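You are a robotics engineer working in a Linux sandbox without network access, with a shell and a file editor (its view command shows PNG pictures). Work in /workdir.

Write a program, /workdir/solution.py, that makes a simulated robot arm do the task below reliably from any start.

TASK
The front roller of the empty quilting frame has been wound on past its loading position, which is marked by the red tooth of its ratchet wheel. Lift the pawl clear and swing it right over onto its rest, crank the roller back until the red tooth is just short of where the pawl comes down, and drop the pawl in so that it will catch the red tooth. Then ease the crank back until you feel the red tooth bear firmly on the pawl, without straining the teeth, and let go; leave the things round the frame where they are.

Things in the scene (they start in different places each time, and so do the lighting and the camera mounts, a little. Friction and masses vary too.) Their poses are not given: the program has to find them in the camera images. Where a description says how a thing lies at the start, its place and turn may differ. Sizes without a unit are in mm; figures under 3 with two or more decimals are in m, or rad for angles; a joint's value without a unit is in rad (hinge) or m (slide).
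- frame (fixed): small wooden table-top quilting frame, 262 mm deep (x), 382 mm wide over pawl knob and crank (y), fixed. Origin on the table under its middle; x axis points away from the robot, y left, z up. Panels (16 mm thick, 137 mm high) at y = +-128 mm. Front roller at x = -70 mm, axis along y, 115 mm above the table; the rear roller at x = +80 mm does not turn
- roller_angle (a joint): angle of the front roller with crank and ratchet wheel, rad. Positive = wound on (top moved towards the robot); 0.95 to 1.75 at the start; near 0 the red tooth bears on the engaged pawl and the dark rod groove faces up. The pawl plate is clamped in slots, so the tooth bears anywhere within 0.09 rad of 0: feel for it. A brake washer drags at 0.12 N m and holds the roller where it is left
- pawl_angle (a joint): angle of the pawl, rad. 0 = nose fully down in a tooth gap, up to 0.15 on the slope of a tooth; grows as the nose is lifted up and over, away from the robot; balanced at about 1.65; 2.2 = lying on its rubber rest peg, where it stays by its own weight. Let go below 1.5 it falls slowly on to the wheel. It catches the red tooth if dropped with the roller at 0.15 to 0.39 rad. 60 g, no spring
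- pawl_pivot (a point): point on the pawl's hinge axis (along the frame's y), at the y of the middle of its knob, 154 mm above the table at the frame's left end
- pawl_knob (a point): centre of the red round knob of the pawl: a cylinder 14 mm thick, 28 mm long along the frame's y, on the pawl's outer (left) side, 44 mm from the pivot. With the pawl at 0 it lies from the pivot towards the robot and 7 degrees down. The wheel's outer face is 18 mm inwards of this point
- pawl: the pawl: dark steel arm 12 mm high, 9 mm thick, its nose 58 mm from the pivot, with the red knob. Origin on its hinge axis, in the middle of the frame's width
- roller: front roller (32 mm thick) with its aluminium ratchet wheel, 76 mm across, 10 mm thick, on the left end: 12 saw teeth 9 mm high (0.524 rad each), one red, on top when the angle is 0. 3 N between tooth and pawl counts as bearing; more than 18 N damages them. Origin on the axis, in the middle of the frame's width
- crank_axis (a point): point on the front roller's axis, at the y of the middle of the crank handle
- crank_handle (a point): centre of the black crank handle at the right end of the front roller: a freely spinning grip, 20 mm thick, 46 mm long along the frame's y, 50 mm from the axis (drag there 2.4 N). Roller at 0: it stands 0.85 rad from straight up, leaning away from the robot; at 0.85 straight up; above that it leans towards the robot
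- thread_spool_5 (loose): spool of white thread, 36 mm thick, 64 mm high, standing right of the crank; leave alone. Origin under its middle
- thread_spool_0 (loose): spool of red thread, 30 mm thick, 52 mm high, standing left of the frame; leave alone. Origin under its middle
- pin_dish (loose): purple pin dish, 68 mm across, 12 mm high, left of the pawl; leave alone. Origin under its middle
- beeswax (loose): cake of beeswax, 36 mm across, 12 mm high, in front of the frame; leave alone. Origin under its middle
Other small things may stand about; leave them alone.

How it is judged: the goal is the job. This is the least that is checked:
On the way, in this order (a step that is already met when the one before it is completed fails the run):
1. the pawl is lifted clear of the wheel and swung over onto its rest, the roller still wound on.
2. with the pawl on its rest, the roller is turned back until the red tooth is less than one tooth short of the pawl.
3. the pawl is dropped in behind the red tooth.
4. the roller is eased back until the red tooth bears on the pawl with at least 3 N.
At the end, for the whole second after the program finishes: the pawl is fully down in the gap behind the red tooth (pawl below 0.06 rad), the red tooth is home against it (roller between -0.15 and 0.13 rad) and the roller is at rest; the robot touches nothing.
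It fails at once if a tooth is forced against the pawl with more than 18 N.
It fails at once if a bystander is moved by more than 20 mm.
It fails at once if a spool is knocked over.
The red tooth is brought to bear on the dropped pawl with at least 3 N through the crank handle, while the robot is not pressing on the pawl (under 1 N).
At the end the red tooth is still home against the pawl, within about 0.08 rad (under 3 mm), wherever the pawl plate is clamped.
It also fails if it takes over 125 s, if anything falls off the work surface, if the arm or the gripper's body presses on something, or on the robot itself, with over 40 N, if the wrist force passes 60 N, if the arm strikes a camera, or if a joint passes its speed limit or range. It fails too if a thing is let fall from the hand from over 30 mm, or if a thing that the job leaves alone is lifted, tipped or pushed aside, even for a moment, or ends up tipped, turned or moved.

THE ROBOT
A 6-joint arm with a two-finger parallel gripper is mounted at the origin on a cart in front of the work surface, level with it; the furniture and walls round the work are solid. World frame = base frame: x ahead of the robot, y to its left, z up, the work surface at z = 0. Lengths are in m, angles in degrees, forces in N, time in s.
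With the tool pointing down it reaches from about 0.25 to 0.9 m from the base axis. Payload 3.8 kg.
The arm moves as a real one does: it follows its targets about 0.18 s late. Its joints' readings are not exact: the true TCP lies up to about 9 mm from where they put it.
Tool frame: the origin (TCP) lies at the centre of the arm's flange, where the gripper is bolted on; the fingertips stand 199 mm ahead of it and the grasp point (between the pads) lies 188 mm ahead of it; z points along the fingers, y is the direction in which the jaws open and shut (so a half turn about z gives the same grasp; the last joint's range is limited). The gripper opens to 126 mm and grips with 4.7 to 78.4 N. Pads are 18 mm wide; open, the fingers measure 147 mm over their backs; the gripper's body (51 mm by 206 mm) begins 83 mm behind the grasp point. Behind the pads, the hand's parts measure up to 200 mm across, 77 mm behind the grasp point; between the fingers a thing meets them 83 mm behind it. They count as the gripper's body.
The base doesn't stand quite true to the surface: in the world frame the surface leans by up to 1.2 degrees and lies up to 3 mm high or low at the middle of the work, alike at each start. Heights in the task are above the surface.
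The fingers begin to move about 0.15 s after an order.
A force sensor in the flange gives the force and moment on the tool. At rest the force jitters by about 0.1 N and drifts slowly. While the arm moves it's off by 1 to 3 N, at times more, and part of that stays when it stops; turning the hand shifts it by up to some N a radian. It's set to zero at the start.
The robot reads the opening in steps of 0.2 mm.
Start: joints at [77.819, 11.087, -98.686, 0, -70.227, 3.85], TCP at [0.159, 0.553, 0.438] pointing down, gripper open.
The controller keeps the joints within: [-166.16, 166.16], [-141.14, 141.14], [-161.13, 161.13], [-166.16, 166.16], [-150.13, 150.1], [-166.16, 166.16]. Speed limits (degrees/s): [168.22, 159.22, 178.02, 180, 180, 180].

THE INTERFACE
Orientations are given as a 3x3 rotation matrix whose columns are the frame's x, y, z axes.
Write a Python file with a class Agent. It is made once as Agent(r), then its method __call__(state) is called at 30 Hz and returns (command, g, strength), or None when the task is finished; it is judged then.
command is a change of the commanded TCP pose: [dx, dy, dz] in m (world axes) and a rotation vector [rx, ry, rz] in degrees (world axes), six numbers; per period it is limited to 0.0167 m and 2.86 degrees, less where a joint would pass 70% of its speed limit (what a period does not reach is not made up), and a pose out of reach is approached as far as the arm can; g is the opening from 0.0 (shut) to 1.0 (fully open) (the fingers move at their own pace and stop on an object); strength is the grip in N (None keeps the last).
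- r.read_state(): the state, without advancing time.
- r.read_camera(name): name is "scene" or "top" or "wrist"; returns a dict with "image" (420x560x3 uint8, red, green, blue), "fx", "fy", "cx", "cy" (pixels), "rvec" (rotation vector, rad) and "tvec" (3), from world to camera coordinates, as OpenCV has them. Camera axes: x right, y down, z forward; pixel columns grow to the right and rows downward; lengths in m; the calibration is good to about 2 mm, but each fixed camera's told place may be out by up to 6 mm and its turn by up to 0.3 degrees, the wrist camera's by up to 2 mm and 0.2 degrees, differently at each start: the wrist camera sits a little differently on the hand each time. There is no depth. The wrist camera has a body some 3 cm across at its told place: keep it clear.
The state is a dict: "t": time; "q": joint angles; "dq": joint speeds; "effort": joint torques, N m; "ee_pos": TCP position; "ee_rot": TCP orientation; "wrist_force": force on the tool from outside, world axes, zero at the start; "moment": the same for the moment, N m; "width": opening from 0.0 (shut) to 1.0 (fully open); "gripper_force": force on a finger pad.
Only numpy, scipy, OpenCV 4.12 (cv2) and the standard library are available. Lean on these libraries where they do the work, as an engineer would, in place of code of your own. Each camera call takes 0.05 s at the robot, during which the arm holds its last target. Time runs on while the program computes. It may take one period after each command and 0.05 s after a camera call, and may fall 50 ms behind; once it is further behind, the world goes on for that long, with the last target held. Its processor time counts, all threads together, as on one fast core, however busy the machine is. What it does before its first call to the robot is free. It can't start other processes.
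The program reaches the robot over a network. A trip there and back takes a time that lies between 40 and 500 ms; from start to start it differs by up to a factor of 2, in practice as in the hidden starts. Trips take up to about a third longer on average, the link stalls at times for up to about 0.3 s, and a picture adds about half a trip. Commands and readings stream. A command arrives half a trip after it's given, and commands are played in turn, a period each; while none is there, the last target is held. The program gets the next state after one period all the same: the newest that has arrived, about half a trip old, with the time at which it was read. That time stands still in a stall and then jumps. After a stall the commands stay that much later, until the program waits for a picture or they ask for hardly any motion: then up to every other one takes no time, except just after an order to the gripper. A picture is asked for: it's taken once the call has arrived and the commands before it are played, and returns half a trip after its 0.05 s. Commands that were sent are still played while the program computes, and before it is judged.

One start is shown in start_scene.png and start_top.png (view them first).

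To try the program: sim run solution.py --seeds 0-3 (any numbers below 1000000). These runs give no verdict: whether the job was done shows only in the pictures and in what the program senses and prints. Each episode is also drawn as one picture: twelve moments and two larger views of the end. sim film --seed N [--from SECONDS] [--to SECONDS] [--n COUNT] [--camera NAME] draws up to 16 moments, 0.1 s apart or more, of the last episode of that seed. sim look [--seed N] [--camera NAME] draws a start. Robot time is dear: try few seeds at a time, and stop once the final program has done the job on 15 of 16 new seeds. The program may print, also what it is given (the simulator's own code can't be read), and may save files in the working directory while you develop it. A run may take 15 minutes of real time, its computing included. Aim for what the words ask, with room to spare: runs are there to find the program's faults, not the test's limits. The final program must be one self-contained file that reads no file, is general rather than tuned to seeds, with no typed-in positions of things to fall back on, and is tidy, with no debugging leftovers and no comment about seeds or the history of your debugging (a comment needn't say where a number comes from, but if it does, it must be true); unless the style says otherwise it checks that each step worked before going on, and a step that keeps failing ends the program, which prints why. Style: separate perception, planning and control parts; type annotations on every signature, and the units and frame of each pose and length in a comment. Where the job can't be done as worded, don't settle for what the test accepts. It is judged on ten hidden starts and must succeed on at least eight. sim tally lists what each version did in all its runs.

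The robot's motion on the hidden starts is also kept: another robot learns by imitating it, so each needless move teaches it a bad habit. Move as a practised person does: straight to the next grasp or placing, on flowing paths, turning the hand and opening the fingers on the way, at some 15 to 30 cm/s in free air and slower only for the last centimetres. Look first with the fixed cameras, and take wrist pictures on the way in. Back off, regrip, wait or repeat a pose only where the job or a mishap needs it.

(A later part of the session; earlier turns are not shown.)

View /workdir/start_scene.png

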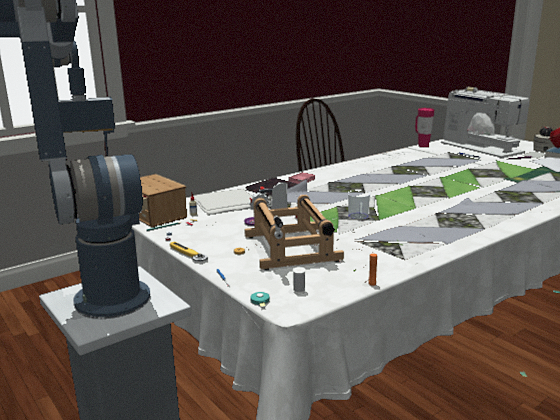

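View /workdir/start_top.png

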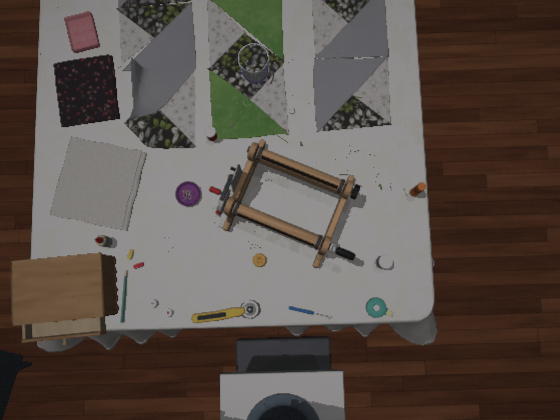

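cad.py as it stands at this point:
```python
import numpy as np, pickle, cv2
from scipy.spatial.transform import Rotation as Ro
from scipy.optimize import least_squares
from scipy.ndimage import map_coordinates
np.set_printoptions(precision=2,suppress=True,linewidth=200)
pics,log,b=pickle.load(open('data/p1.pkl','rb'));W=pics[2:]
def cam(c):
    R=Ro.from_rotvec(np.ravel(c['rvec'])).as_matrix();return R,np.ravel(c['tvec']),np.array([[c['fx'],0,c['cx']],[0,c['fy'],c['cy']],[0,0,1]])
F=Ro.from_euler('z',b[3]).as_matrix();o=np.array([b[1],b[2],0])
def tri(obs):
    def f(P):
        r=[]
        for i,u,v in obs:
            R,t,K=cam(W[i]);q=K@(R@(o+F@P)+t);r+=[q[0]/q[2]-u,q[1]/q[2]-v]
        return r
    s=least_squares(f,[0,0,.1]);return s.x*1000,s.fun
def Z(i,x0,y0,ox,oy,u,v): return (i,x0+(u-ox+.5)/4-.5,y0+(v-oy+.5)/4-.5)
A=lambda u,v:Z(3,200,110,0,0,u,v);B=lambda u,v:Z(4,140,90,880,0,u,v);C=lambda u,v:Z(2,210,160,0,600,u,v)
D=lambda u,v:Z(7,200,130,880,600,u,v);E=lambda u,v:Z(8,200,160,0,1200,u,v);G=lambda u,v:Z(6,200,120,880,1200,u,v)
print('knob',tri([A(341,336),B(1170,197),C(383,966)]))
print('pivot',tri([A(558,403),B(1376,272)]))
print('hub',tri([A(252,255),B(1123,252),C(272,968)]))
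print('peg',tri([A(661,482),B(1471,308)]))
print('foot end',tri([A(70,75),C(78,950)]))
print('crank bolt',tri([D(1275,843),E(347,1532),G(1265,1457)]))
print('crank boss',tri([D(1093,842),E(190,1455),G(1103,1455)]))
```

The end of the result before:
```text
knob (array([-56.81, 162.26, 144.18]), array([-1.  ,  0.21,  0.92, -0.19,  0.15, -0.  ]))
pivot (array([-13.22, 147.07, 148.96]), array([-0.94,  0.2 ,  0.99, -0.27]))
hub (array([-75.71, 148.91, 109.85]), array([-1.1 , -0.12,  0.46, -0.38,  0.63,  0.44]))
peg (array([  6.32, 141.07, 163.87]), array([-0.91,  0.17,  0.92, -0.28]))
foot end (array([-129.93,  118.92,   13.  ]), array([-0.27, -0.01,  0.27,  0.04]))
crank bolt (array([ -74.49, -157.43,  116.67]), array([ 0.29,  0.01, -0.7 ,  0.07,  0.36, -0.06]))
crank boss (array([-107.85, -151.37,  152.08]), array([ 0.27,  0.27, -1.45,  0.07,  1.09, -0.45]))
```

```bash
cd /workdir; cat > cad2.py <<'E'
import numpy as np, pickle, cv2
from scipy.spatial.transform import Rotation as Ro
from scipy.optimize import least_squares
from scipy.ndimage import map_coordinates
np.set_printoptions(precision=2,suppress=True,linewidth=200)
pics,log,b=pickle.load(open('data/p1.pkl','rb'));W=pics[2:]
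def cam(c):
    R=Ro.from_rotvec(np.ravel(c['rvec'])).as_matrix();return R,np.ravel(c['tvec']),np.array([[c['fx'],0,c['cx']],[0,c['fy'],c['cy']],[0,0,1]])
D0=dict(collar_r=17.5,collar0=107,collar1=115,head_r=22,y0=120,y1=136,post=22,foot0=5,foot1=28,footx0=-126,footx1=136,rail0=65,rail1=85,roll_r=16,rear_z=115,rollend=118,fy0=120,fy1=136,ry0=120,ry1=136)
def parts(d):
    P=[]  # kind, lo, hi, material
    def cyl(x,z,r,a,b,m): P.append((1,np.array([x-r,min(a,b),z-r])/1e3,np.array([x+r,max(a,b),z+r])/1e3,m))
    def box(x0,x1,a,b,z0,z1,m): P.append((0,np.array([x0,min(a,b),z0])/1e3,np.array([x1,max(a,b),z1])/1e3,m))
    for x,z in((-70,115),(80,d['rear_z'])):
        cyl(x,z,d['roll_r'],-d['rollend'],d['rollend'],1)
        box(x-11,x+11,-120,120,15,55,2)
        for s in(1,-1):
            cyl(x,z,d['collar_r'],s*d['collar0'],s*d['collar1'],0)
            cyl(x,z,d['head_r'],s*d['y0'],s*d['y1'],1)
            box(x-d['post'],x+d['post'],s*d['y0'],s*d['y1'],20,z,1)
    for s in(1,-1):
        box(d['footx0'],d['footx1'],s*d['fy0'],s*d['fy1'],d['foot0'],d['foot1'],1)
        box(-70,80,s*d['ry0'],s*d['ry1'],d['rail0'],d['rail1'],1)
    cyl(-70,115,39,140,152,2);box(-28,25,136,141,65,182,2);box(-72,0,140,151,142,164,2)
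    cyl(80,115,20,-152,-136,2);box(74,86,-105,105,125,131.5,2)
    return P
def samples(P):
    "returns generator specs (part idx, type, a, b)"
    S=[]
    for i,(k,lo,hi,m) in enumerate(P):
        if m==2: continue
        if k==1:
            n=max(2,int((hi[1]-lo[1])/.004))
            for t in (np.arange(n)+.5)/n: S+=[(i,0,t,1),(i,0,t,-1)]
            for a in np.arange(0,6.28,.2): S+=[(i,1,a,0),(i,1,a,1)]
        else:
            for ax in range(3):
                n=max(1,int((hi[ax]-lo[ax])/.005))
                for t in (np.arange(n)+.5)/n:
                    for c in range(4): S.append((i,2+ax,t,c))
    return np.array(S)
def points(P,S,eye):
    lo=np.array([p[1] for p in P])[S[:,0].astype(int)];hi=np.array([p[2] for p in P])[S[:,0].astype(int)]
    c=(lo+hi)/2;r=(hi-lo)[:,0]/2;X=np.zeros((len(S),3));T=X.copy();ty,a,b=S[:,1:].T
    e=eye-c;ph=np.arctan2(e[:,2],e[:,0])+b*np.arccos(np.clip(r/np.hypot(e[:,0],e[:,2]),0,1))
    ph=np.where(ty==0,ph,a);ty_=np.where(ty==0,a,b)
    X=np.c_[c[:,0]+r*np.cos(ph),lo[:,1]+ty_*(hi-lo)[:,1],c[:,2]+r*np.sin(ph)]
    T=np.where((ty==0)[:,None],[0,1,0],np.c_[-np.sin(ph),0*ph,np.cos(ph)])
    for ax in range(3):
        m=ty==2+ax;f=np.zeros((m.sum(),3));f[:,ax]=a[m];f[:,(ax+1)%3]=b[m]%2;f[:,(ax+2)%3]=b[m]//2
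        X[m]=lo[m]+f*(hi-lo)[m];T[m]=np.eye(3)[ax]
    return X,T
def cast(P,eye,d):
    best=np.full(len(d),9.);mat=np.zeros(len(d),int)
    for k,lo,hi,m in P:
        t0=(lo-eye)/d;t1=(hi-eye)/d;n=np.minimum(t0,t1).max(1);f=np.maximum(t0,t1).min(1)
        if k:
            e=(eye-(lo+hi)/2)[::2];dd=d[:,::2];A=(dd**2).sum(1);B=dd@e;q=B*B-A*(e@e-((hi-lo)[0]/2)**2)
            s=np.sqrt(np.maximum(q,0));n=np.maximum(n,(-B-s)/A);f=np.minimum(f,(-B+s)/A)
        h=(n<f)&(n<best);best[h]=n[h];mat[h]=m
    return mat
def view(c,x):
    R,t,K=cam(c);F=Ro.from_rotvec(x[3:]).as_matrix();Rc=R@F;tc=R@(x[:3]-F@[0,0,.115])+t
    return Rc,tc,K,-Rc.T@tc
def proj(v,X):
    q=(X@v[0].T+v[1])@v[2].T;return q[:,:2]/q[:,2:]
def chan(c):
    im=c['image'].astype(np.float32);g=im.sum(2);m=(im.max(2)-im.min(2)<.2*im.max(2))&(g>250);w=np.median(im[m],0);im=im/w*w.mean()
    return im[...,0]-im[...,2]
def match(c,x,P,S,rng):
    v=view(c,x);X,T=points(P,S,v[3]);u=proj(v,X);t=proj(v,X+T*1e-4)-u;n=t[:,::-1]*[1,-1];n/=np.linalg.norm(n,axis=1)[:,None]+1e-12
    M=np.array([cast(P,v[3],np.c_[u+k*n,np.ones(len(u))]@np.linalg.inv(v[2]).T@v[0]) for k in(-2.5,-.2,.2,2.5)])
    ok=(M[0]==M[1])&(M[2]==M[3])&(M[0]+M[3]==1)&(u[:,0]>8)&(u[:,0]<552)&(u[:,1]>8)&(u[:,1]<285)
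    ok&=~((u[:,1]>234)&((u[:,0]<275)&(u[:,0]>215)|(u[:,0]>355)&(u[:,0]<425)))
    n=(n*np.where(M[3]==1,1,-1)[:,None])[ok];u=u[ok];ks=np.arange(-rng-2,rng+2.01,.5)
    q=u[:,None]+ks[None,:,None]*n[:,None];pr=map_coordinates(c['ch'],[q[...,1],q[...,0]],order=1)
    ins=pr[:,6:];out=pr[:,:-6];sc=(ins-out)/(np.abs(ins)+np.abs(out)+25);j=sc.argmax(1);i=np.arange(len(j))
    good=sc[i,j]>.3
    # refine: centroid of the rise
    g=np.diff(pr,axis=1);km=(ks[1:]+ks[:-1])/2;k0=ks[j+3]
    for _ in range(3):
        w=np.maximum(g,0)**2*(abs(km[None]-k0[:,None])<=1.6);k0=(w*km).sum(1)/(w.sum(1)+1e-9)
    return S[ok][good],(u+k0[:,None]*n)[good],n[good]
def res(c,x,P,m):
    v=view(c,x);return ((proj(v,points(P,m[0],v[3])[0])-m[1])*m[2]).sum(1)
x0=np.array([b[1]-.005,b[2]-.001,.113,-.02,.005,b[3]+.01])
V=[W[i] for i in(1,2,3,4,5,6,7,8)];xs=[x0.copy() for c in V];d=dict(D0);S=samples(parts(d))
for c in V:c['ch']=chan(c)
for it,rng in enumerate((8,6,5,4,3,3,2,2)):
    P=parts(d);ms=[match(c,x,P,S,rng) for c,x in zip(V,xs)]
    keys=[k for k in d if k not in('rollend',)]
    def f(z):
        dd=dict(d);dd.update(zip(keys,z[:len(keys)]));P=parts(dd);X=z[len(keys):].reshape(-1,6)
        return np.concatenate([res(c,x,P,m) for c,x,m in zip(V,X,ms)]+[((X-X.mean(0))/([.001]*3+[.002]*3)).ravel()*(3 if it<3 else .7),(z[:len(keys)]-[D0[k] for k in keys])*(3 if it<2 else .05)])
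    s=least_squares(f,np.r_[[d[k] for k in keys],np.ravel(xs)],loss='soft_l1' if it<5 else 'cauchy',f_scale=.5,x_scale='jac',max_nfev=15)
    d.update(zip(keys,s.x[:len(keys)]));xs=list(s.x[len(keys):].reshape(-1,6));print(it,np.median(abs(s.fun)),[len(m[0]) for m in ms])
print({k:round(float(v),1) for k,v in d.items()});print(np.array(xs)*1000)
pickle.dump((d,xs),open('data/cad.pkl','wb'))
out=[]
for c,x,m in zip(V,xs,ms):
    im=cv2.resize(c['image'][...,::-1],None,fx=2,fy=2,interpolation=cv2.INTER_CUBIC);v=view(c,x);P=parts(d);r=res(c,x,P,m)
    for p,e in zip(proj(v,points(P,m[0],v[3])[0]),r): cv2.circle(im,tuple(np.round(p*2+.5).astype(int)),1,(0,255,0) if abs(e)<.6 else (0,0,255),-1)
    out.append(im[:610,330:1060])
cv2.imwrite('pics/z.png',np.vstack([np.hstack([out[i],out[j]]) for i,j in((0,2),(3,4),(5,7))]))
E
time python3 cad2.py
```

View /workdir/pics/z.png

```text
0 0.19542680682242852 [81, 66, 240, 116, 271, 236, 250, 343]
1 0.19168316150650389 [76, 47, 242, 114, 243, 229, 233, 324]
2 0.1839435399924076 [83, 45, 242, 100, 227, 229, 234, 329]
3 0.17505895832051804 [79, 44, 236, 100, 258, 223, 230, 333]
4 0.16764427614713107 [82, 43, 238, 99, 269, 227, 227, 329]
5 0.1533303083193582 [85, 43, 238, 98, 269, 227, 229, 330]
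6 0.1468806357234172 [80, 43, 236, 112, 258, 210, 216, 326]
7 0.1428717506653497 [80, 44, 236, 113, 249, 200, 206, 325]
{'collar_r': 17.9, 'collar0': 103.9, 'collar1': 112.5, 'head_r': 21.2, 'y0': 120.8, 'y1': 134.9, 'post': 21.1, 'foot0': 5.8, 'foot1': 32.0, 'footx0': -124.5, 'footx1': 134.0, 'rail0': 69.1, 'rail1': 91.6, 'roll_r': 15.3, 'rear_z': 114.6, 'rollend': 118.0, 'fy0': 121.0, 'fy1': 134.8, 'ry0': 120.1, 'ry1': 135.4}
[[ 573.25  -71.01  109.68  -11.84    2.41 -284.93]
 [ 573.04  -70.53  110.7   -11.66    2.31 -285.72]
 [ 573.7   -70.63  112.56  -17.77    2.16 -286.71]
 [ 572.51  -69.52  111.5   -19.77    2.7  -284.97]
 [ 571.71  -67.53  109.86  -11.14    3.   -285.41]
 [ 571.54  -67.01  109.73   -7.49    2.91 -283.86]
 [ 571.75  -67.09  109.6    -5.44    7.5  -283.73]
 [ 572.63  -66.36  111.23   -3.71   -2.94 -281.99]]

real	0m8.724s
user	0m26.033s
sys	0m0.060s
```

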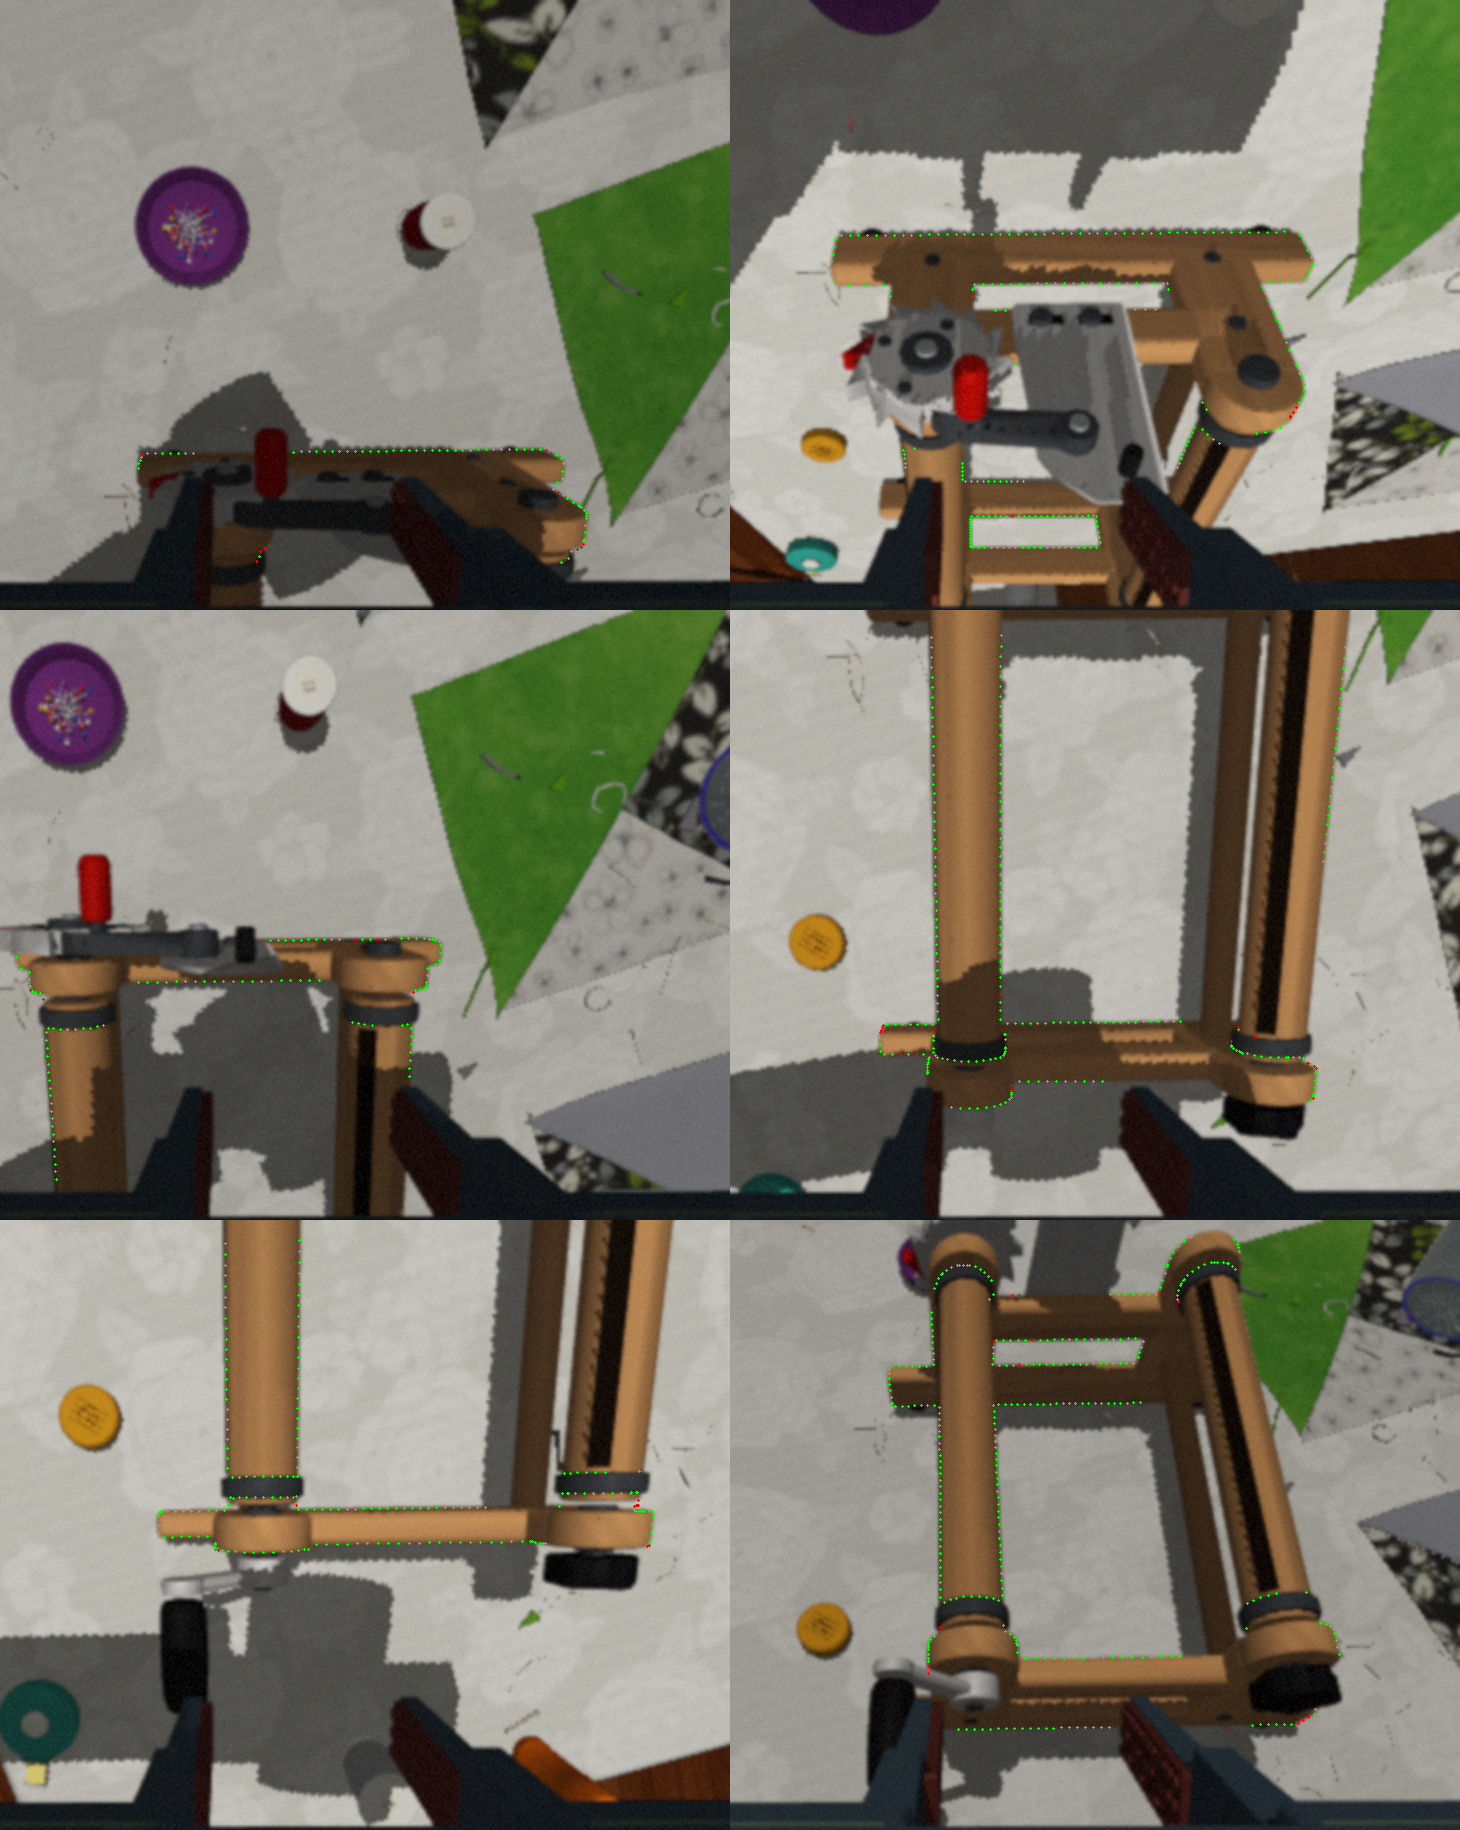

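```bash
cd /workdir; cat > m.py <<'E'
exec(open('cad2.py').read().split('x0=np.array')[0])
d,xs=pickle.load(open('data/cad.pkl','rb'));X=dict(zip((1,2,3,4,5,6,7,8),xs))
def tri(obs):
    f=lambda P:np.concatenate([proj(view(W[i],X[i]),P[None])[0]-(u,v) for i,u,v in obs])
    s=least_squares(f,[0,0,.1]);return s.x*1000,s.fun
def Z(i,x0,y0,ox,oy,u,v): return (i,x0+(u-ox+.5)/4-.5,y0+(v-oy+.5)/4-.5)
A=lambda u,v:Z(3,200,110,0,0,u,v);B=lambda u,v:Z(4,140,90,880,0,u,v);C=lambda u,v:Z(2,210,160,0,600,u,v)
D=lambda u,v:Z(7,200,130,880,600,u,v);E=lambda u,v:Z(8,200,160,0,1200,u,v);G=lambda u,v:Z(6,200,120,880,1200,u,v)
print('knob',tri([A(341,336),B(1170,197),C(383,966)]))
print('pivot',tri([A(558,403),B(1376,272)]))
print('hub',tri([A(252,255),B(1123,252),C(272,968)]))
print('peg',tri([A(661,482),B(1471,308)]))
print('plate',tri([A(595,567),B(1380,366)]))
print('crank bolt',tri([D(1275,843),E(347,1532),G(1265,1457)]))
print('crank boss',tri([D(1093,842),E(190,1455),G(1103,1455)]))
for y in (-.150,-.153,-.156,-.196,-.2,-.203): print(y,(proj(view(W[6],X[6]),np.array([[-.1035,y,.152]]))[0]-[200,120]+.5)*4+[880,1200])
for i in (2,3,6):
  im=W[i]['image'];print(i,im[232,305],im[195,285],im[275,412//1-20],im[215,256],im[275,240])
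for s,c in log[:6]: print(s['t'],s['ee_pos']*1000,c*1000)
t=np.array([s['t'] for s,c in log]);p=np.array([s['ee_pos'] for s,c in log]);c=np.array([c for s,c in log])
import matplotlib;matplotlib.use('Agg');import matplotlib.pyplot as plt
m=(t>5.5)&(t<7.5);plt.plot(t[m],p[m,2],'.-',t[m],c[m,2],'.-');plt.grid();plt.savefig('pics/z.png')
for a,b_,e in zip(t[m],p[m,2],c[m,2]):print(round(a,3),round(b_*1e3,2),round(e*1e3,2))
E
python3 m.py
```

```text
knob (array([-50.95, 168.58, 148.84]), array([-0.07, -0.13,  0.24, -0.39, -0.13,  0.42]))
pivot (array([ -7.34, 152.29, 153.11]), array([-0.15,  0.03,  0.16, -0.05]))
hub (array([-70.11, 155.92, 114.18]), array([-0.31, -0.36, -0.14, -0.42,  0.41,  0.64]))
peg (array([ 12.31, 145.69, 167.93]), array([-0.07,  0.01,  0.07, -0.02]))
plate (array([ -3.46, 136.51, 182.38]), array([-2.94,  0.66,  2.88, -0.81]))
crank bolt (array([ -70.28, -152.78,  118.75]), array([ 0.04,  0.03,  0.1 , -0.01, -0.15, -0.03]))
crank boss (array([-103.8 , -146.44,  154.66]), array([ 0.27,  0.34, -0.85,  0.06,  0.52, -0.48]))
-0.15 [1108.4  1469.33]
-0.153 [1108.8  1484.09]
-0.156 [1109.2  1498.78]
-0.196 [1114.34 1688.12]
-0.2 [1114.84 1706.41]
-0.203 [1115.21 1720.05]
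2 [51 11  5] [67 65 63] [20  6  2] [65 63 59] [18 17 20]
3 [202 201 193] [181   7   0] [36 13 17] [173 160 151] [23 30 34]
6 [82 78 74] [185 180 174] [27 13  5] [8 5 4] [22 23 30]
0.0 [158.72 552.27 436.61] [158.72 552.27 436.61]
0.7417 [158.72 552.27 436.61] [158.73 552.27 436.61]
0.7833 [158.71 552.27 436.61] [158.8  552.21 436.62]
0.8167 [158.71 552.27 436.61] [158.99 552.06 436.64]
0.85 [158.72 552.27 436.61] [159.34 551.78 436.68]
0.875 [158.72 552.27 436.61] [159.92 551.33 436.75]
Traceback (most recent call last):
  File "/workdir/m.py", line 21, in <module>
    import matplotlib;matplotlib.use('Agg');import matplotlib.pyplot as plt
    ^^^^^^^^^^^^^^^^^
ModuleNotFoundError: No module named 'matplotlib'
```

```bash
cd /workdir; cat > m.py <<'E'
import pickle,numpy as np
pics,log,b=pickle.load(open('data/p1.pkl','rb'))
t=np.array([s['t'] for s,c in log]);p=np.array([s['ee_pos'] for s,c in log]);c=np.array([c for s,c in log])
m=(t>4.9)&(t<7.4)
for a,b_,e in zip(t[m],p[m,2],c[m,2]):print(round(a,3),round(b_*1e3,2),round(e*1e3,2))
print([ (round(s['t'],2),round(s['width'],3)) for s,c in log[:26]])
E
python3 m.py
```

```text
4.933 446.15 428.0
4.958 443.76 428.0
5.0 440.1 428.0
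5.025 438.15 428.0
5.058 435.88 428.0
5.092 434.02 428.0
5.125 432.56 428.0
5.158 431.47 428.0
5.192 430.72 428.0
5.225 430.23 428.0
5.267 429.91 428.0
5.683 429.19 427.97
5.717 429.17 427.75
5.742 429.17 427.2
5.783 429.16 426.23
5.817 429.16 424.77
5.833 429.16 422.82
5.875 429.16 420.39
5.917 429.16 417.51
5.942 429.15 414.24
5.975 429.13 410.67
6.017 429.08 406.89
6.05 428.96 403.0
6.075 428.81 399.11
6.108 428.48 395.33
6.15 427.81 391.76
6.183 427.02 388.49
6.217 426.0 385.61
6.242 425.05 383.18
6.267 423.72 381.23
6.317 419.77 379.77
6.342 417.23 378.8
6.383 412.43 378.25
6.417 408.27 378.03
6.433 406.16 378.0
6.483 399.88 378.0
6.508 396.89 378.0
6.542 393.17 378.0
6.575 389.85 378.0
6.617 386.34 378.0
6.65 384.12 378.0
6.683 382.41 378.0
6.717 381.19 378.0
6.75 380.39 378.0
6.775 380.03 378.0
7.192 379.69 378.0
7.217 379.63 377.98
7.25 379.48 377.93
7.283 379.34 377.84
7.317 379.22 377.7
7.358 379.15 377.5
7.383 379.13 377.25
[(0.0, 1.0), (0.74, 1.0), (0.78, 1.0), (0.82, 1.0), (0.85, 1.0), (0.88, 1.0), (0.92, 1.0), (0.95, 1.0), (0.97, 1.0), (1.02, 1.0), (1.04, 1.0), (1.09, 1.0), (1.12, 0.987), (1.15, 0.95), (1.19, 0.891), (1.22, 0.849), (1.25, 0.792), (1.29, 0.719), (1.31, 0.691), (1.36, 0.601), (1.38, 0.558), (1.43, 0.483), (1.45, 0.449), (1.49, 0.421), (1.52, 0.413), (1.56, 0.404)]
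```

```bash
cd /workdir; cat > solution.py <<'E'
"""Set the front roller of a quilting frame back to its loading position.

Three parts: perception (pictures -> poses), planning (poses -> paths) and control (paths -> commands),
tied together by the Agent at the end.

Lengths are in m, angles in rad, forces in N and times in s, unless a comment says otherwise.
"World" is the robot's base frame as its joint readings give it. "Frame" is the quilting frame's own:
origin on the table under its middle, x away from the robot, y to the left along the rollers, z up.
"""
from __future__ import annotations

from dataclasses import dataclass
from typing import Any, Callable, Generator, Optional

import cv2
import numpy as np
from scipy.interpolate import BSpline
from scipy.ndimage import map_coordinates
from scipy.optimize import least_squares
from scipy.spatial.transform import Rotation, Slerp

Array = np.ndarray
Command = tuple[Array, float, float]
Steps = Generator[Command, None, Any]

# The mechanism (m and rad, frame coordinates).
ROLLER_X, REAR_ROLLER_X, ROLLER_Z = -0.070, 0.080, 0.115
HANDLE_Y, HANDLE_RADIUS, CRANK_LENGTH, CRANK_UPRIGHT = -0.176, 0.010, 0.050, 0.85
KNOB_Y, KNOB_RADIUS, KNOB_ARM, KNOB_DIP = 0.169, 0.007, 0.044, np.radians(7.0)
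PIVOT_X, PIVOT_Z = -0.008, 0.154  # x is nominal: the pawl plate is clamped in slots
PAWL_ON_TOOTH, PAWL_BALANCE, PAWL_REST = 0.15, 1.65, 2.2
CATCH_RANGE = (0.15, 0.39)  # roller angles at which the dropped pawl catches the red tooth

# The robot.
PERIOD = 1 / 30
GRASP_DEPTH = 0.188  # m, TCP to grasp point along tool z
FULL_OPENING = 0.126  # m


class StepFailed(Exception):
    """A step did not work; the message says why."""


@dataclass(frozen=True)
class Pose:
    """A rigid pose in the world: `rot` has the axes as columns, `pos` is the origin in m."""

    rot: Array
    pos: Array

    def to_world(self, local: Array) -> Array:
        return local @ self.rot.T + self.pos

    def to_local(self, world: Array) -> Array:
        return (world - self.pos) @ self.rot


def handle_centre(roller: float) -> Array:
    """Centre of the crank handle (m, frame) at a roller angle (rad)."""
    lean = CRANK_UPRIGHT - roller
    return np.array([ROLLER_X + CRANK_LENGTH * np.sin(lean), HANDLE_Y, ROLLER_Z + CRANK_LENGTH * np.cos(lean)])


def knob_centre(pivot_x: float, pawl: float) -> Array:
    """Centre of the pawl knob (m, frame) for a pivot place (m, frame x) and a pawl angle (rad)."""
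    rise = pawl - KNOB_DIP
    return np.array([pivot_x - KNOB_ARM * np.cos(rise), KNOB_Y, PIVOT_Z + KNOB_ARM * np.sin(rise)])


# ---------------------------------------------------------------------------------------------------
# Perception
# ---------------------------------------------------------------------------------------------------

class Picture:
    """A white-balanced image with its camera's intrinsics (px) and pose (world)."""

    def __init__(self, shot: dict[str, Any]) -> None:
        image = shot["image"].astype(np.float32)
        some = image[::4, ::4].reshape(-1, 3)
        grey = some[(np.ptp(some, axis=1) < 0.25 * some.max(axis=1)) & (some.sum(axis=1) > 200)]
        white = np.median(grey, axis=0) if len(grey) else np.ones(3, np.float32)
        self.rgb = image * (white.mean() / white)
        self.k = np.array([[shot["fx"], 0, shot["cx"]], [0, shot["fy"], shot["cy"]], [0, 0, 1]])
        rot = Rotation.from_rotvec(np.ravel(shot["rvec"])).as_matrix().T
        self.camera = Pose(rot, -rot @ np.ravel(shot["tvec"]))

    def project(self, frame: Pose, points: Array) -> Array:
        """Pixels (column, row) of points given in m in the frame."""
        seen = self.camera.to_local(frame.to_world(points)) @ self.k.T
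        return seen[..., :2] / seen[..., 2:]

    def eye(self, frame: Pose) -> Array:
        """The camera's place (m, frame)."""
        return frame.to_local(self.camera.pos)

    def rays(self, frame: Pose, pixels: Array) -> Array:
        """Directions (frame) of the rays through pixels."""
        return np.c_[pixels, np.ones(len(pixels))] @ np.linalg.inv(self.k).T @ self.camera.rot.T @ frame.rot


def sample(channel: Array, pixels: Array) -> Array:
    """Values of a one-channel image at fractional pixels (column, row)."""
    return map_coordinates(channel, [pixels[..., 1], pixels[..., 0]], order=1, mode="nearest")


def find_frame(top: Picture) -> Pose:
    """Rough pose of the frame (world): its plan, matched to the wood seen from above."""
    cell, corner, height = 0.004, np.array([0.15, -0.50]), 0.12  # m, world: a level grid over the reach
    world = Pose(np.eye(3), np.zeros(3))
    cols, rows = np.meshgrid(np.arange(200), np.arange(250))
    grid = np.dstack([corner[0] + cell * cols, corner[1] + cell * rows, np.full(cols.shape, height)])
    plan = cv2.remap(top.rgb, top.project(world, grid).astype(np.float32), None, cv2.INTER_LINEAR)
    hue, saturation, _ = cv2.split(cv2.cvtColor(plan, cv2.COLOR_RGB2HSV))
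    wood = ((hue > 16) & (hue < 44) & (saturation > 0.22) & (saturation < 0.67)).astype(np.float32)

    half = 45  # cells
    gx, gy = np.meshgrid(*[np.arange(-half, half + 1) * cell] * 2)
    best = (-1.0, (0, 0), 0.0)
    for yaw in np.radians(np.arange(-45, 45.1, 1.5)):
        x, y = np.cos(yaw) * gx + np.sin(yaw) * gy, np.cos(yaw) * gy - np.sin(yaw) * gx
        rollers = (abs(y) < 0.136) & (np.minimum(abs(x - ROLLER_X), abs(x - REAR_ROLLER_X)) < 0.016)
        panels = (abs(abs(y) - 0.128) < 0.008) & (abs(x - 0.005) < 0.097)
        scores = cv2.matchTemplate(wood, (rollers | panels).astype(np.float32), cv2.TM_CCOEFF_NORMED)
        _, score, _, place = cv2.minMaxLoc(scores)
        best = max(best, (score, place, yaw))
    score, place, yaw = best
    if score < 0.45:
        raise StepFailed(f"the frame is not seen from above (match {score:.2f})")
    return Pose(Rotation.from_euler("z", yaw).as_matrix(), np.r_[corner + (np.array(place) + half) * cell, 0.0])


OTHER, WOOD, UNSURE = 0, 1, 2  # what a ray meets; edges are used only between WOOD and OTHER


@dataclass(frozen=True)
class Solid:
    """A box, or the cylinder along y that fits in it; corners in m, frame."""

    low: Array
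    high: Array
    material: int
    round: bool


def frame_solids() -> list[Solid]:
    """The frame as the wrist camera sees it. The figures here are in mm, frame."""
    solids = []

    def box(x: tuple[float, float], y: tuple[float, float], z: tuple[float, float], material: int,
            is_round: bool = False) -> None:
        corners = np.sort([x, y, z], axis=1) / 1000
        solids.append(Solid(corners[:, 0], corners[:, 1], material, is_round))

    def rod(x: float, radius: float, y: tuple[float, float], material: int) -> None:
        box((x - radius, x + radius), y, (115 - radius, 115 + radius), material, True)

    for x in (-70, 80):
        rod(x, 15.3, (-118, 118), WOOD)  # roller
        box((x - 11, x + 11), (-120, 120), (15, 55), UNSURE)  # stretcher
        for side in (1, -1):
            rod(x, 17.9, (side * 103.9, side * 112.5), OTHER)  # collar
            rod(x, 21.2, (side * 120.8, side * 134.9), WOOD)  # head of the post
            box((x - 21.1, x + 21.1), (side * 120.8, side * 134.9), (20, 115), WOOD)  # post
    for side in (1, -1):
        box((-124.5, 134), (side * 121, side * 134.8), (6, 32.3), WOOD)  # foot
        box((-70, 80), (side * 120.1, side * 135.4), (69.4, 91.9), WOOD)  # rail
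    rod(-70, 39, (140, 152), UNSURE)  # ratchet wheel
    box((-30, 27), (136, 141), (65, 184), UNSURE)  # pawl plate
    box((-72, 2), (140, 151), (142, 164), UNSURE)  # pawl
    rod(80, 20, (-152, -136), UNSURE)  # clamp of the rear roller
    box((74, 86), (-105, 105), (125, 131.5), UNSURE)  # groove of the rear roller
    return solids


def limb_offsets(centre: Array, radius: float, eye: Array) -> Array:
    """From the axis of a cylinder along y to its two outlines as seen from `eye` (all m, frame)."""
    dx, _, dz = eye - centre
    angles = np.arctan2(dz, dx) + np.array([1, -1]) * np.arccos(radius / np.hypot(dx, dz))
    return radius * np.c_[np.cos(angles), np.zeros(2), np.sin(angles)]


def solid_edges(solid: Solid, eye: Array) -> tuple[Array, Array]:
    """Points (m, frame) along a solid's edges and outlines, and the edges' directions there."""
    size, centre = solid.high - solid.low, (solid.low + solid.high) / 2
    points, tangents = [], []

    def line(middle: Array, axis: int) -> None:
        count = max(2, int(size[axis] / 0.005))
        along = np.tile(np.eye(3)[axis], (count, 1))
        points.append(middle + along * size[axis] * ((np.arange(count)[:, None] + 0.5) / count - 0.5))
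        tangents.append(along)

    if solid.round:
        for offset in limb_offsets(centre, size[0] / 2, eye):
            line(centre + offset, 1)
        angle = np.arange(0, 2 * np.pi, 0.2)
        for end in (-1, 1):
            points.append(centre + size / 2 * np.c_[np.cos(angle), np.full_like(angle, end), np.sin(angle)])
            tangents.append(np.c_[-np.sin(angle), np.zeros_like(angle), np.cos(angle)])
    else:
        for axis in range(3):
            for signs in ((0, 1, 1), (0, 1, -1), (0, -1, 1), (0, -1, -1)):
                line(centre + size / 2 * np.roll(signs, axis), axis)
    return np.vstack(points), np.vstack(tangents)


def first_material(solids: list[Solid], eye: Array, rays: Array) -> Array:
    """The material that each ray from `eye` (m, frame) meets first."""
    nearest, material = np.full(len(rays), np.inf), np.full(len(rays), OTHER)
    rays = np.ascontiguousarray(rays.T)
    flat = rays[0] ** 2 + rays[2] ** 2
    for solid in solids:
        a, b = (solid.low - eye)[:, None] / rays, (solid.high - eye)[:, None] / rays
        enter, leave = np.minimum(a, b).max(axis=0), np.maximum(a, b).min(axis=0)
        if solid.round:
            dx, _, dz = (solid.low + solid.high) / 2 - eye
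            radius = (solid.high[0] - solid.low[0]) / 2
            middle = (dx * rays[0] + dz * rays[2]) / flat
            half = np.sqrt(np.maximum(middle ** 2 - (dx ** 2 + dz ** 2 - radius ** 2) / flat, 0))
            enter, leave = np.maximum(enter, middle - half), np.minimum(leave, middle + half)
        hit = (enter < leave) & (enter < nearest)
        nearest[hit], material[hit] = enter[hit], solid.material
    return material


def clear_of_hand(pixels: Array) -> Array:
    """Which wrist-camera pixels lie in the image and off the part-open gripper."""
    col, row = pixels.T
    on_finger = (row > 232) & (((col > 225) & (col < 290)) | ((col > 340) & (col < 415)))
    return (col > 8) & (col < 552) & (row > 8) & (row < 280) & ~on_finger


def wood_outline(picture: Picture, frame: Pose) -> tuple[Array, Array]:
    """Points (m, frame) where wood should border on something else, and unit steps (px) into the wood."""
    solids, eye = frame_solids(), picture.eye(frame)
    points, tangents = map(np.vstack, zip(*(solid_edges(s, eye) for s in solids if s.material != UNSURE)))
    pixels = picture.project(frame, points)
    normals = (picture.project(frame, points + 1e-4 * tangents) - pixels)[:, ::-1] * [1, -1]
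    normals /= np.linalg.norm(normals, axis=1, keepdims=True) + 1e-12
    seen = clear_of_hand(pixels)
    points, pixels, normals = points[seen], pixels[seen], normals[seen]
    beside = np.vstack([pixels + step * normals for step in (-2.5, -0.2, 0.2, 2.5)])
    met = first_material(solids, eye, picture.rays(frame, beside)).reshape(4, -1)
    border = (met[0] == met[1]) & (met[2] == met[3]) & (met[0] + met[3] == WOOD + OTHER)
    return points[border], (normals * np.where(met[3] == WOOD, 1, -1)[:, None])[border]


def edge_contrast(profiles: Array) -> Array:
    """How clearly the wood colour rises over six samples, along the last axis."""
    inner, outer = profiles[..., 6:], profiles[..., :-6]
    return (inner - outer) / (abs(inner) + abs(outer) + 25)


def find_edges(warmth: Array, pixels: Array, normals: Array, reach: float) -> tuple[Array, Array]:
    """The wood's edge within `reach` px of each pixel along its normal, and whether there is one."""
    steps = np.arange(-reach - 2, reach + 2.01, 0.5)
    profiles = sample(warmth, pixels[:, None] + steps[:, None] * normals[:, None])
    contrast = edge_contrast(profiles)
    shift = steps[contrast.argmax(axis=1) + 3]
    rise, between = np.maximum(np.diff(profiles), 0) ** 2, steps[1:] - 0.25
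    for _ in range(3):
        weight = rise * (abs(between - shift[:, None]) <= 1.6)
        shift = weight @ between / (weight.sum(axis=1) + 1e-9)
    return pixels + shift[:, None] * normals, contrast.max(axis=1) > 0.3


def slide_onto_wood(picture: Picture, warmth: Array, frame: Pose) -> Pose:
    """The frame's pose (world), shifted level by up to 25 mm to where its outline fits best."""
    points, normals = wood_outline(picture, frame)
    points, normals = points[::2], normals[::2]
    shifts = np.mgrid[-0.024:0.025:0.002, -0.024:0.025:0.002, 0:1].reshape(3, -1).T
    pixels = picture.project(frame, points + shifts[:, None])
    inner, outer = (sample(warmth, pixels + step * normals) for step in (3, -3))
    score = ((inner - outer) / (abs(inner) + abs(outer) + 25)).mean(axis=1)
    return Pose(frame.rot, frame.to_world(shifts[score.argmax()]))


def refine_frame(picture: Picture, guess: Pose) -> Pose:
    """The frame's pose (world) from the outline of its wood in a wrist picture."""
    warmth = picture.rgb[..., 0] - picture.rgb[..., 2]  # about zero on cloth and metal, lit or shaded
    start = frame = slide_onto_wood(picture, warmth, guess)
    centre = np.array([0.0, 0.0, ROLLER_Z])
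    spread = np.array([0.01, 0.01, 0.008, 0.015, 0.015, 0.03])  # m and rad: how far the start may be out

    def moved(change: Array) -> Pose:
        rot = start.rot @ Rotation.from_rotvec(change[3:]).as_matrix()
        return Pose(rot, start.to_world(centre + change[:3]) - rot @ centre)

    def misfit(scaled: Array) -> Array:
        off = ((picture.project(moved(scaled * spread), points) - edges) * normals)[found].sum(axis=1)
        return np.r_[off, 0.7 * scaled]

    scaled = np.zeros(6)
    for index, reach in enumerate((7, 5, 3, 2)):
        if index % 2 == 0:
            points, normals = wood_outline(picture, frame)
        edges, found = find_edges(warmth, picture.project(frame, points), normals, reach)
        fit = least_squares(misfit, scaled, loss="cauchy", f_scale=reach / 4, max_nfev=10)
        scaled, frame = fit.x, moved(fit.x * spread)
    good = int(np.sum(abs(fit.fun[:-6]) < 0.7))
    if good < max(60, 0.5 * len(points)):
        raise StepFailed(f"the frame's outline does not fit the wrist picture ({good} of {len(points)} points)")
    return frame


def find_knob(picture: Picture, frame: Pose, expected: Array) -> Array:
    """Centre of the pawl knob (m, frame): the red patch of its size nearest to `expected` (m, frame)."""
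    red, green, blue = cv2.split(cv2.GaussianBlur(picture.rgb, (0, 0), 0.6))
    mask = ((red > 28) & (green + blue < 0.5 * red)).astype(np.uint8)
    _, _, stats, centres = cv2.connectedComponentsWithStats(cv2.morphologyEx(mask, cv2.MORPH_OPEN, np.ones((5, 5))))
    eye = picture.eye(frame)
    scale = picture.k[0, 0] / np.linalg.norm(expected - eye)  # px per m
    share = stats[:, cv2.CC_STAT_AREA] / (0.014 * 0.028 * scale ** 2)
    rays = picture.rays(frame, centres[(share > 0.55) & (share < 1.5)])
    places = eye + rays * (KNOB_Y - eye[1]) / rays[:, 1:2]
    distance = np.linalg.norm(places - expected, axis=1)
    if len(places) == 0 or distance.min() > 0.02:
        raise StepFailed("the pawl knob is not where it should be")
    return places[distance.argmin()]


def find_roller_angle(picture: Picture, frame: Pose, low: float, high: float) -> float:
    """The roller angle (rad) between two bounds at which the crank handle shows darkest against its flanks."""
    light = np.log(picture.rgb.mean(axis=2) + 12)
    eye = picture.eye(frame)
    along = np.outer(np.linspace(-0.002, 0.016, 14), [0, 1, 0])  # m, frame: the handle's inner half
    angles = np.arange(low, high, 0.004)
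    centres = np.array([handle_centre(angle) for angle in angles])
    limbs = np.array([limb_offsets(centre, HANDLE_RADIUS, eye) for centre in centres])

    def brightness(share: float) -> Array:
        points = centres[:, None, None] + share * limbs[:, :, None] + along
        return sample(light, picture.project(frame, points)).mean(axis=2)

    contrast = np.mean([brightness(1 + gap) - brightness(1 - gap) for gap in (0.1, 0.2, 0.3)], axis=0)
    score = np.sqrt(np.maximum(contrast, 0).prod(axis=1))
    if score.max() < 0.25:
        raise StepFailed("the crank handle is not where it should be")
    return float(angles[score.argmax()])


# ---------------------------------------------------------------------------------------------------
# Planning: a path is a list of poses of the grasp point (world), one for each period
# ---------------------------------------------------------------------------------------------------

UP = np.array([0.0, 0.0, 1.0])
TRAVEL_SPEED = 0.28  # m/s


def hand_pose(frame: Pose, point: Array, tilt: float = 0.0) -> Pose:
    """The hand at a point (m, frame): fingers down, jaws across the rollers, camera on the left.

    `tilt` (rad) swings the fingers towards the frame's right end.
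    """
    upright = np.array([[0.0, 1.0, 0.0], [1.0, 0.0, 0.0], [0.0, 0.0, -1.0]])
    return Pose(frame.rot @ Rotation.from_euler("x", -tilt).as_matrix() @ upright, frame.to_world(point))


def progress(length: float, speed: float, ramp: float) -> Array:
    """Share of a way (m) done after each period, at up to `speed` (m/s) with smooth ramps of `ramp` s."""
    cruise = np.ones(int(np.ceil(max(length / speed, 0.5 * ramp) / PERIOD)))
    pace = np.convolve(cruise, np.hanning(round(ramp / PERIOD) + 2)[1:-1])
    return np.cumsum(pace) / pace.sum()


def free_path(start: Pose, via: list[Array], goal: Pose, speed: float = TRAVEL_SPEED, ramp: float = 0.7) -> list[Pose]:
    """A flowing path that rounds off the corners `via` (m, world); the hand has turned before the end."""
    corners = np.array([start.pos, *via, goal.pos])
    degree = min(2, len(corners) - 1)
    knots = np.r_[[0] * degree, np.linspace(0, 1, len(corners) - degree + 1), [1] * degree]
    curve = BSpline(knots, corners, degree)(np.linspace(0, 1, 400))
    way = np.r_[0, np.cumsum(np.linalg.norm(np.diff(curve, axis=0), axis=1))]
    done = progress(way[-1], speed, ramp)
    points = np.array([np.interp(done * way[-1], way, axis) for axis in curve.T]).T
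    turned = np.sin(np.pi / 2 * np.minimum(np.arange(1, len(done) + 1) / (0.85 * len(done)), 1)) ** 2
    rots = Slerp([0, 1], Rotation.from_matrix([start.rot, goal.rot]))(turned).as_matrix()
    return [Pose(rot, point) for rot, point in zip(rots, points)]


def arc_path(frame: Pose, place: Callable[[float], Array], first: float, last: float, speed: float) -> list[Pose]:
    """Carry a grip from one angle to another at up to `speed` (rad/s); `place` gives it in m, frame."""
    return [hand_pose(frame, place(first + (last - first) * done)) for done in progress(abs(last - first), speed, 0.5)]


# ---------------------------------------------------------------------------------------------------
# Control
# ---------------------------------------------------------------------------------------------------

class Arm:
    """Turns paths into commands and keeps track of the commanded pose of the grasp point (world)."""

    def __init__(self, state: dict[str, Any]) -> None:
        self.state = state
        self.target = self.measured()
        self.opening = FULL_OPENING  # m
        self.strength = 5.0  # N

    def measured(self) -> Pose:
        """The grasp point's pose (world) by the newest joint readings."""
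        rot = np.array(self.state["ee_rot"])
        return Pose(rot, np.array(self.state["ee_pos"]) + GRASP_DEPTH * rot[:, 2])

    def width(self) -> float:
        """The gap between the pads, m."""
        return self.state["width"] * FULL_OPENING

    def force(self) -> Array:
        """Force on the tool, N, world."""
        return np.array(self.state["wrist_force"])

    def command(self, pose: Pose) -> Command:
        """The command that moves the target to a pose of the grasp point (world)."""
        shift = pose.pos - self.target.pos - GRASP_DEPTH * (pose.rot[:, 2] - self.target.rot[:, 2])
        turn = Rotation.from_matrix(pose.rot @ self.target.rot.T).as_rotvec(degrees=True)
        self.target = pose
        return np.r_[shift, turn], self.opening / FULL_OPENING, self.strength

    def follow(self, path: list[Pose]) -> Steps:
        for pose in path:
            yield self.command(pose)

    def hold(self, duration: float) -> Steps:
        for _ in range(round(duration / PERIOD)):
            yield self.command(self.target)

    def grip(self, thickness: float, strength: float, name: str) -> Steps:
        """Shut the fingers on a part `thickness` m thick with `strength` N, and check that it is held."""
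        self.opening, self.strength = 0.0, strength
        for _ in range(round(2.5 / PERIOD)):
            yield self.command(self.target)
            if self.width() < thickness + 0.002 and self.state["gripper_force"] > 0.5 * strength:
                break
        if abs(self.width() - thickness) > 0.004:
            raise StepFailed(f"the {name} is not in the hand (gap {1000 * self.width():.1f} mm)")

    def release(self, opening: float) -> Steps:
        self.opening = opening
        yield from self.hold(0.2)


class Agent:
    def __init__(self, r: Any) -> None:
        self.robot = r
        self.arm: Optional[Arm] = None
        self.steps = self.run()

    def __call__(self, state: dict[str, Any]) -> Optional[Command]:
        if self.arm is None:
            self.arm = Arm(state)
        self.arm.state = state
        try:
            return next(self.steps, None)
        except StepFailed as failure:
            print(f"Stopped: {failure}")
            return None

    def look(self, camera: str) -> Picture:
        return Picture(self.robot.read_camera(camera))

    def run(self) -> Steps:
        arm = self.arm
        rough = find_frame(self.look("top"))
        arm.opening = 0.036
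        view = hand_pose(rough, knob_centre(PIVOT_X, 0) + [0, 0.012, 0.075], np.radians(20))
        yield from arm.follow(free_path(arm.target, [], view))
        pic = self.look("wrist")
        left = refine_frame(pic, rough)
        knob = find_knob(pic, left, knob_centre(PIVOT_X, 0.07))
        pawl = float(np.clip(KNOB_DIP + np.arcsin((knob[2] - PIVOT_Z) / KNOB_ARM), 0, PAWL_ON_TOOTH))
        pivot = knob[0] - knob_centre(0, pawl)[0]
        print('left', left.pos, rough.pos, Rotation.from_matrix(left.rot).as_rotvec(degrees=True), 'knob', knob, pawl, pivot)
        kp = lambda a: knob_centre(pivot, a)
        goal = hand_pose(left, kp(pawl))
        yield from arm.follow(free_path(arm.target, [goal.pos + 0.04 * UP], goal, 0.15))
        self.mark = 'grip1'
        yield from arm.grip(0.014, 6, 'knob')
        self.mark = 'swing'
        yield from arm.follow(arc_path(left, kp, pawl, 2.1, 1.8))
        self.mark = 'rel'
        yield from arm.release(0.036)
        pic = self.look("wrist")
        print('rest', find_knob(pic, left, kp(2.2)), kp(2.2))
        self.mark = 'move'
        arm.opening = 0.044
        view = hand_pose(left, handle_centre(1.2) + [0, -0.012, 0.07])
        yield from arm.follow(free_path(arm.target, [arm.target.pos + 0.045 * UP, left.to_world(kp(2.2) + [0, -0.03, 0.06])], view))
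        pic = self.look("wrist")
        right = refine_frame(pic, left)
        roller = find_roller_angle(pic, right, 0.8, 1.9)
        print('right', right.pos, Rotation.from_matrix(right.rot).as_rotvec(degrees=True), roller)
        goal = hand_pose(right, handle_centre(roller))
        yield from arm.follow(free_path(arm.target, [goal.pos + 0.045 * UP], goal, 0.15))
        self.mark = 'grip2'
        yield from arm.grip(0.02, 10, 'handle')
        self.mark = 'crank'
        yield from arm.follow(arc_path(right, handle_centre, roller, 0.27, 1.3))
        self.mark = 'rel'
        yield from arm.hold(0.1)
        yield from arm.release(0.044)
        pic = self.look("wrist")
        roller = find_roller_angle(pic, right, -0.1, 0.8)
        print('roller', roller)
        self.mark = 'move'
        goal = hand_pose(left, kp(2.2))
        arm.opening = 0.036
        yield from arm.follow(free_path(arm.target, [arm.target.pos + 0.08 * UP, goal.pos + 0.06 * UP - 0.03 * left.rot[:, 1], goal.pos + 0.045 * UP], goal))
        self.mark = 'grip3'
        yield from arm.grip(0.014, 6, 'knob')
        self.mark = 'swing'
        yield from arm.follow(arc_path(left, kp, 2.2, 0.25, 1.8))
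        self.mark = 'rel'
        yield from arm.release(0.036)
        pic = self.look("wrist")
        print('down', find_knob(pic, left, kp(0.1)), kp(0.1))
        self.mark = 'move'
        arm.opening = 0.044
        goal = hand_pose(right, handle_centre(roller))
        yield from arm.follow(free_path(arm.target, [arm.target.pos + 0.06 * UP, arm.target.pos + 0.08 * UP - 0.03 * left.rot[:, 1], goal.pos + 0.08 * UP], goal))
        self.mark = 'grip4'
        yield from arm.grip(0.02, 10, 'handle')
        yield from arm.hold(0.4)
        self.mark = 'ease'
        f0 = arm.force()
        while roller > -0.2:
            roller -= 0.04 * PERIOD
            yield arm.command(hand_pose(right, handle_centre(roller)))
            t = right.rot @ (handle_centre(roller) - handle_centre(roller - 0.001)) / 5e-5
            if (arm.force() - f0) @ t > 6.5:
                break
        print('stop', roller)
        self.right = right
        self.mark = 'hold'
        yield from arm.hold(1.0)
        self.mark = 'rel'
        yield from arm.release(0.044)
        pic = self.look("wrist")
        print('roller', find_roller_angle(pic, right, -0.3, 0.5))
        yield from arm.follow(free_path(arm.target, [], Pose(arm.target.rot, arm.target.pos + 0.06 * UP), 0.15))
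E
cat > mk.sh <<'E'
#!/bin/bash
# builds dev.py = solution.py + a recorder
cat solution.py > dev.py
cat >> dev.py <<'F'

import pickle, time
_Agent = Agent
class _R:
    def __init__(s, r): s.r = r; s.pics = []
    def read_state(s): return s.r.read_state()
    def read_camera(s, n):
        c = s.r.read_camera(n); s.pics.append((n, c, s.r.read_state()['t'])); return c
class Agent(_Agent):
    def __init__(s, r):
        np.set_printoptions(precision=4, suppress=True, linewidth=200)
        s.rr = _R(r); s.log = []; s.mark = ''; super().__init__(s.rr)
    def __call__(s, st):
        out = super().__call__(st)
        g = s.steps; names = []
        while g is not None and getattr(g, 'gi_frame', None) is not None:
            names.append(g.gi_code.co_name); g = g.gi_yieldfrom
        s.log.append(dict(st, mark=s.mark or '/'.join(names[1:]), target=s.arm.target.pos, meas=s.arm.measured().pos, opening=s.arm.opening))
        if out is None:
            n = f'/workdir/data/run_{time.time_ns()}_{np.random.default_rng().integers(999)}.pkl'
            ex = {k: (v.rot, v.pos) for k, v in vars(s).items() if isinstance(v, Pose)}
            pickle.dump((s.log, s.rr.pics, ex), open(n, 'wb')); print(n)
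        return out
F
E
chmod +x mk.sh; ./mk.sh; cat > off.py <<'E'
import pickle,time,numpy as np,solution as S
np.set_printoptions(precision=4,suppress=True)
pics,log,b=pickle.load(open('data/p1.pkl','rb'))
t=time.process_time();r=S.find_frame(S.Picture(pics[0]));print(r,time.process_time()-t)
for i in (3,4,6,7):
    t=time.process_time();p=S.Picture(pics[2+i]);f=S.refine_frame(p,r);print(f.to_world(np.array([0,0,.115])),S.Rotation.from_matrix(f.rot).as_rotvec(),time.process_time()-t)
    if i==3: print(S.find_knob(p,f,S.knob_centre(-.008,.07)))
    if i>5: print(S.find_roller_angle(p,f,.8,1.9))
E
OMP_NUM_THREADS=1 OPENBLAS_NUM_THREADS=1 python3 off.py
```

```text
Pose(rot=array([[ 0.9588,  0.284 ,  0.    ],
       [-0.284 ,  0.9588, -0.    ],
       [-0.    ,  0.    ,  1.    ]]), pos=array([ 0.578, -0.068,  0.   ])) 0.042542878000000006
[ 0.5736 -0.0708  0.1121] [-0.0175  0.0035 -0.2884] 0.04140511800000002
[-0.0512  0.169   0.1497]
[ 0.5725 -0.0696  0.1114] [-0.0213  0.0032 -0.2846] 0.03436454
[ 0.5716 -0.067   0.1086] [-0.0062  0.0098 -0.2836] 0.042139498999999914
1.6040000000000008
[ 0.5718 -0.0671  0.1094] [-0.0048  0.0093 -0.2835] 0.03995764600000007
1.6120000000000008
```

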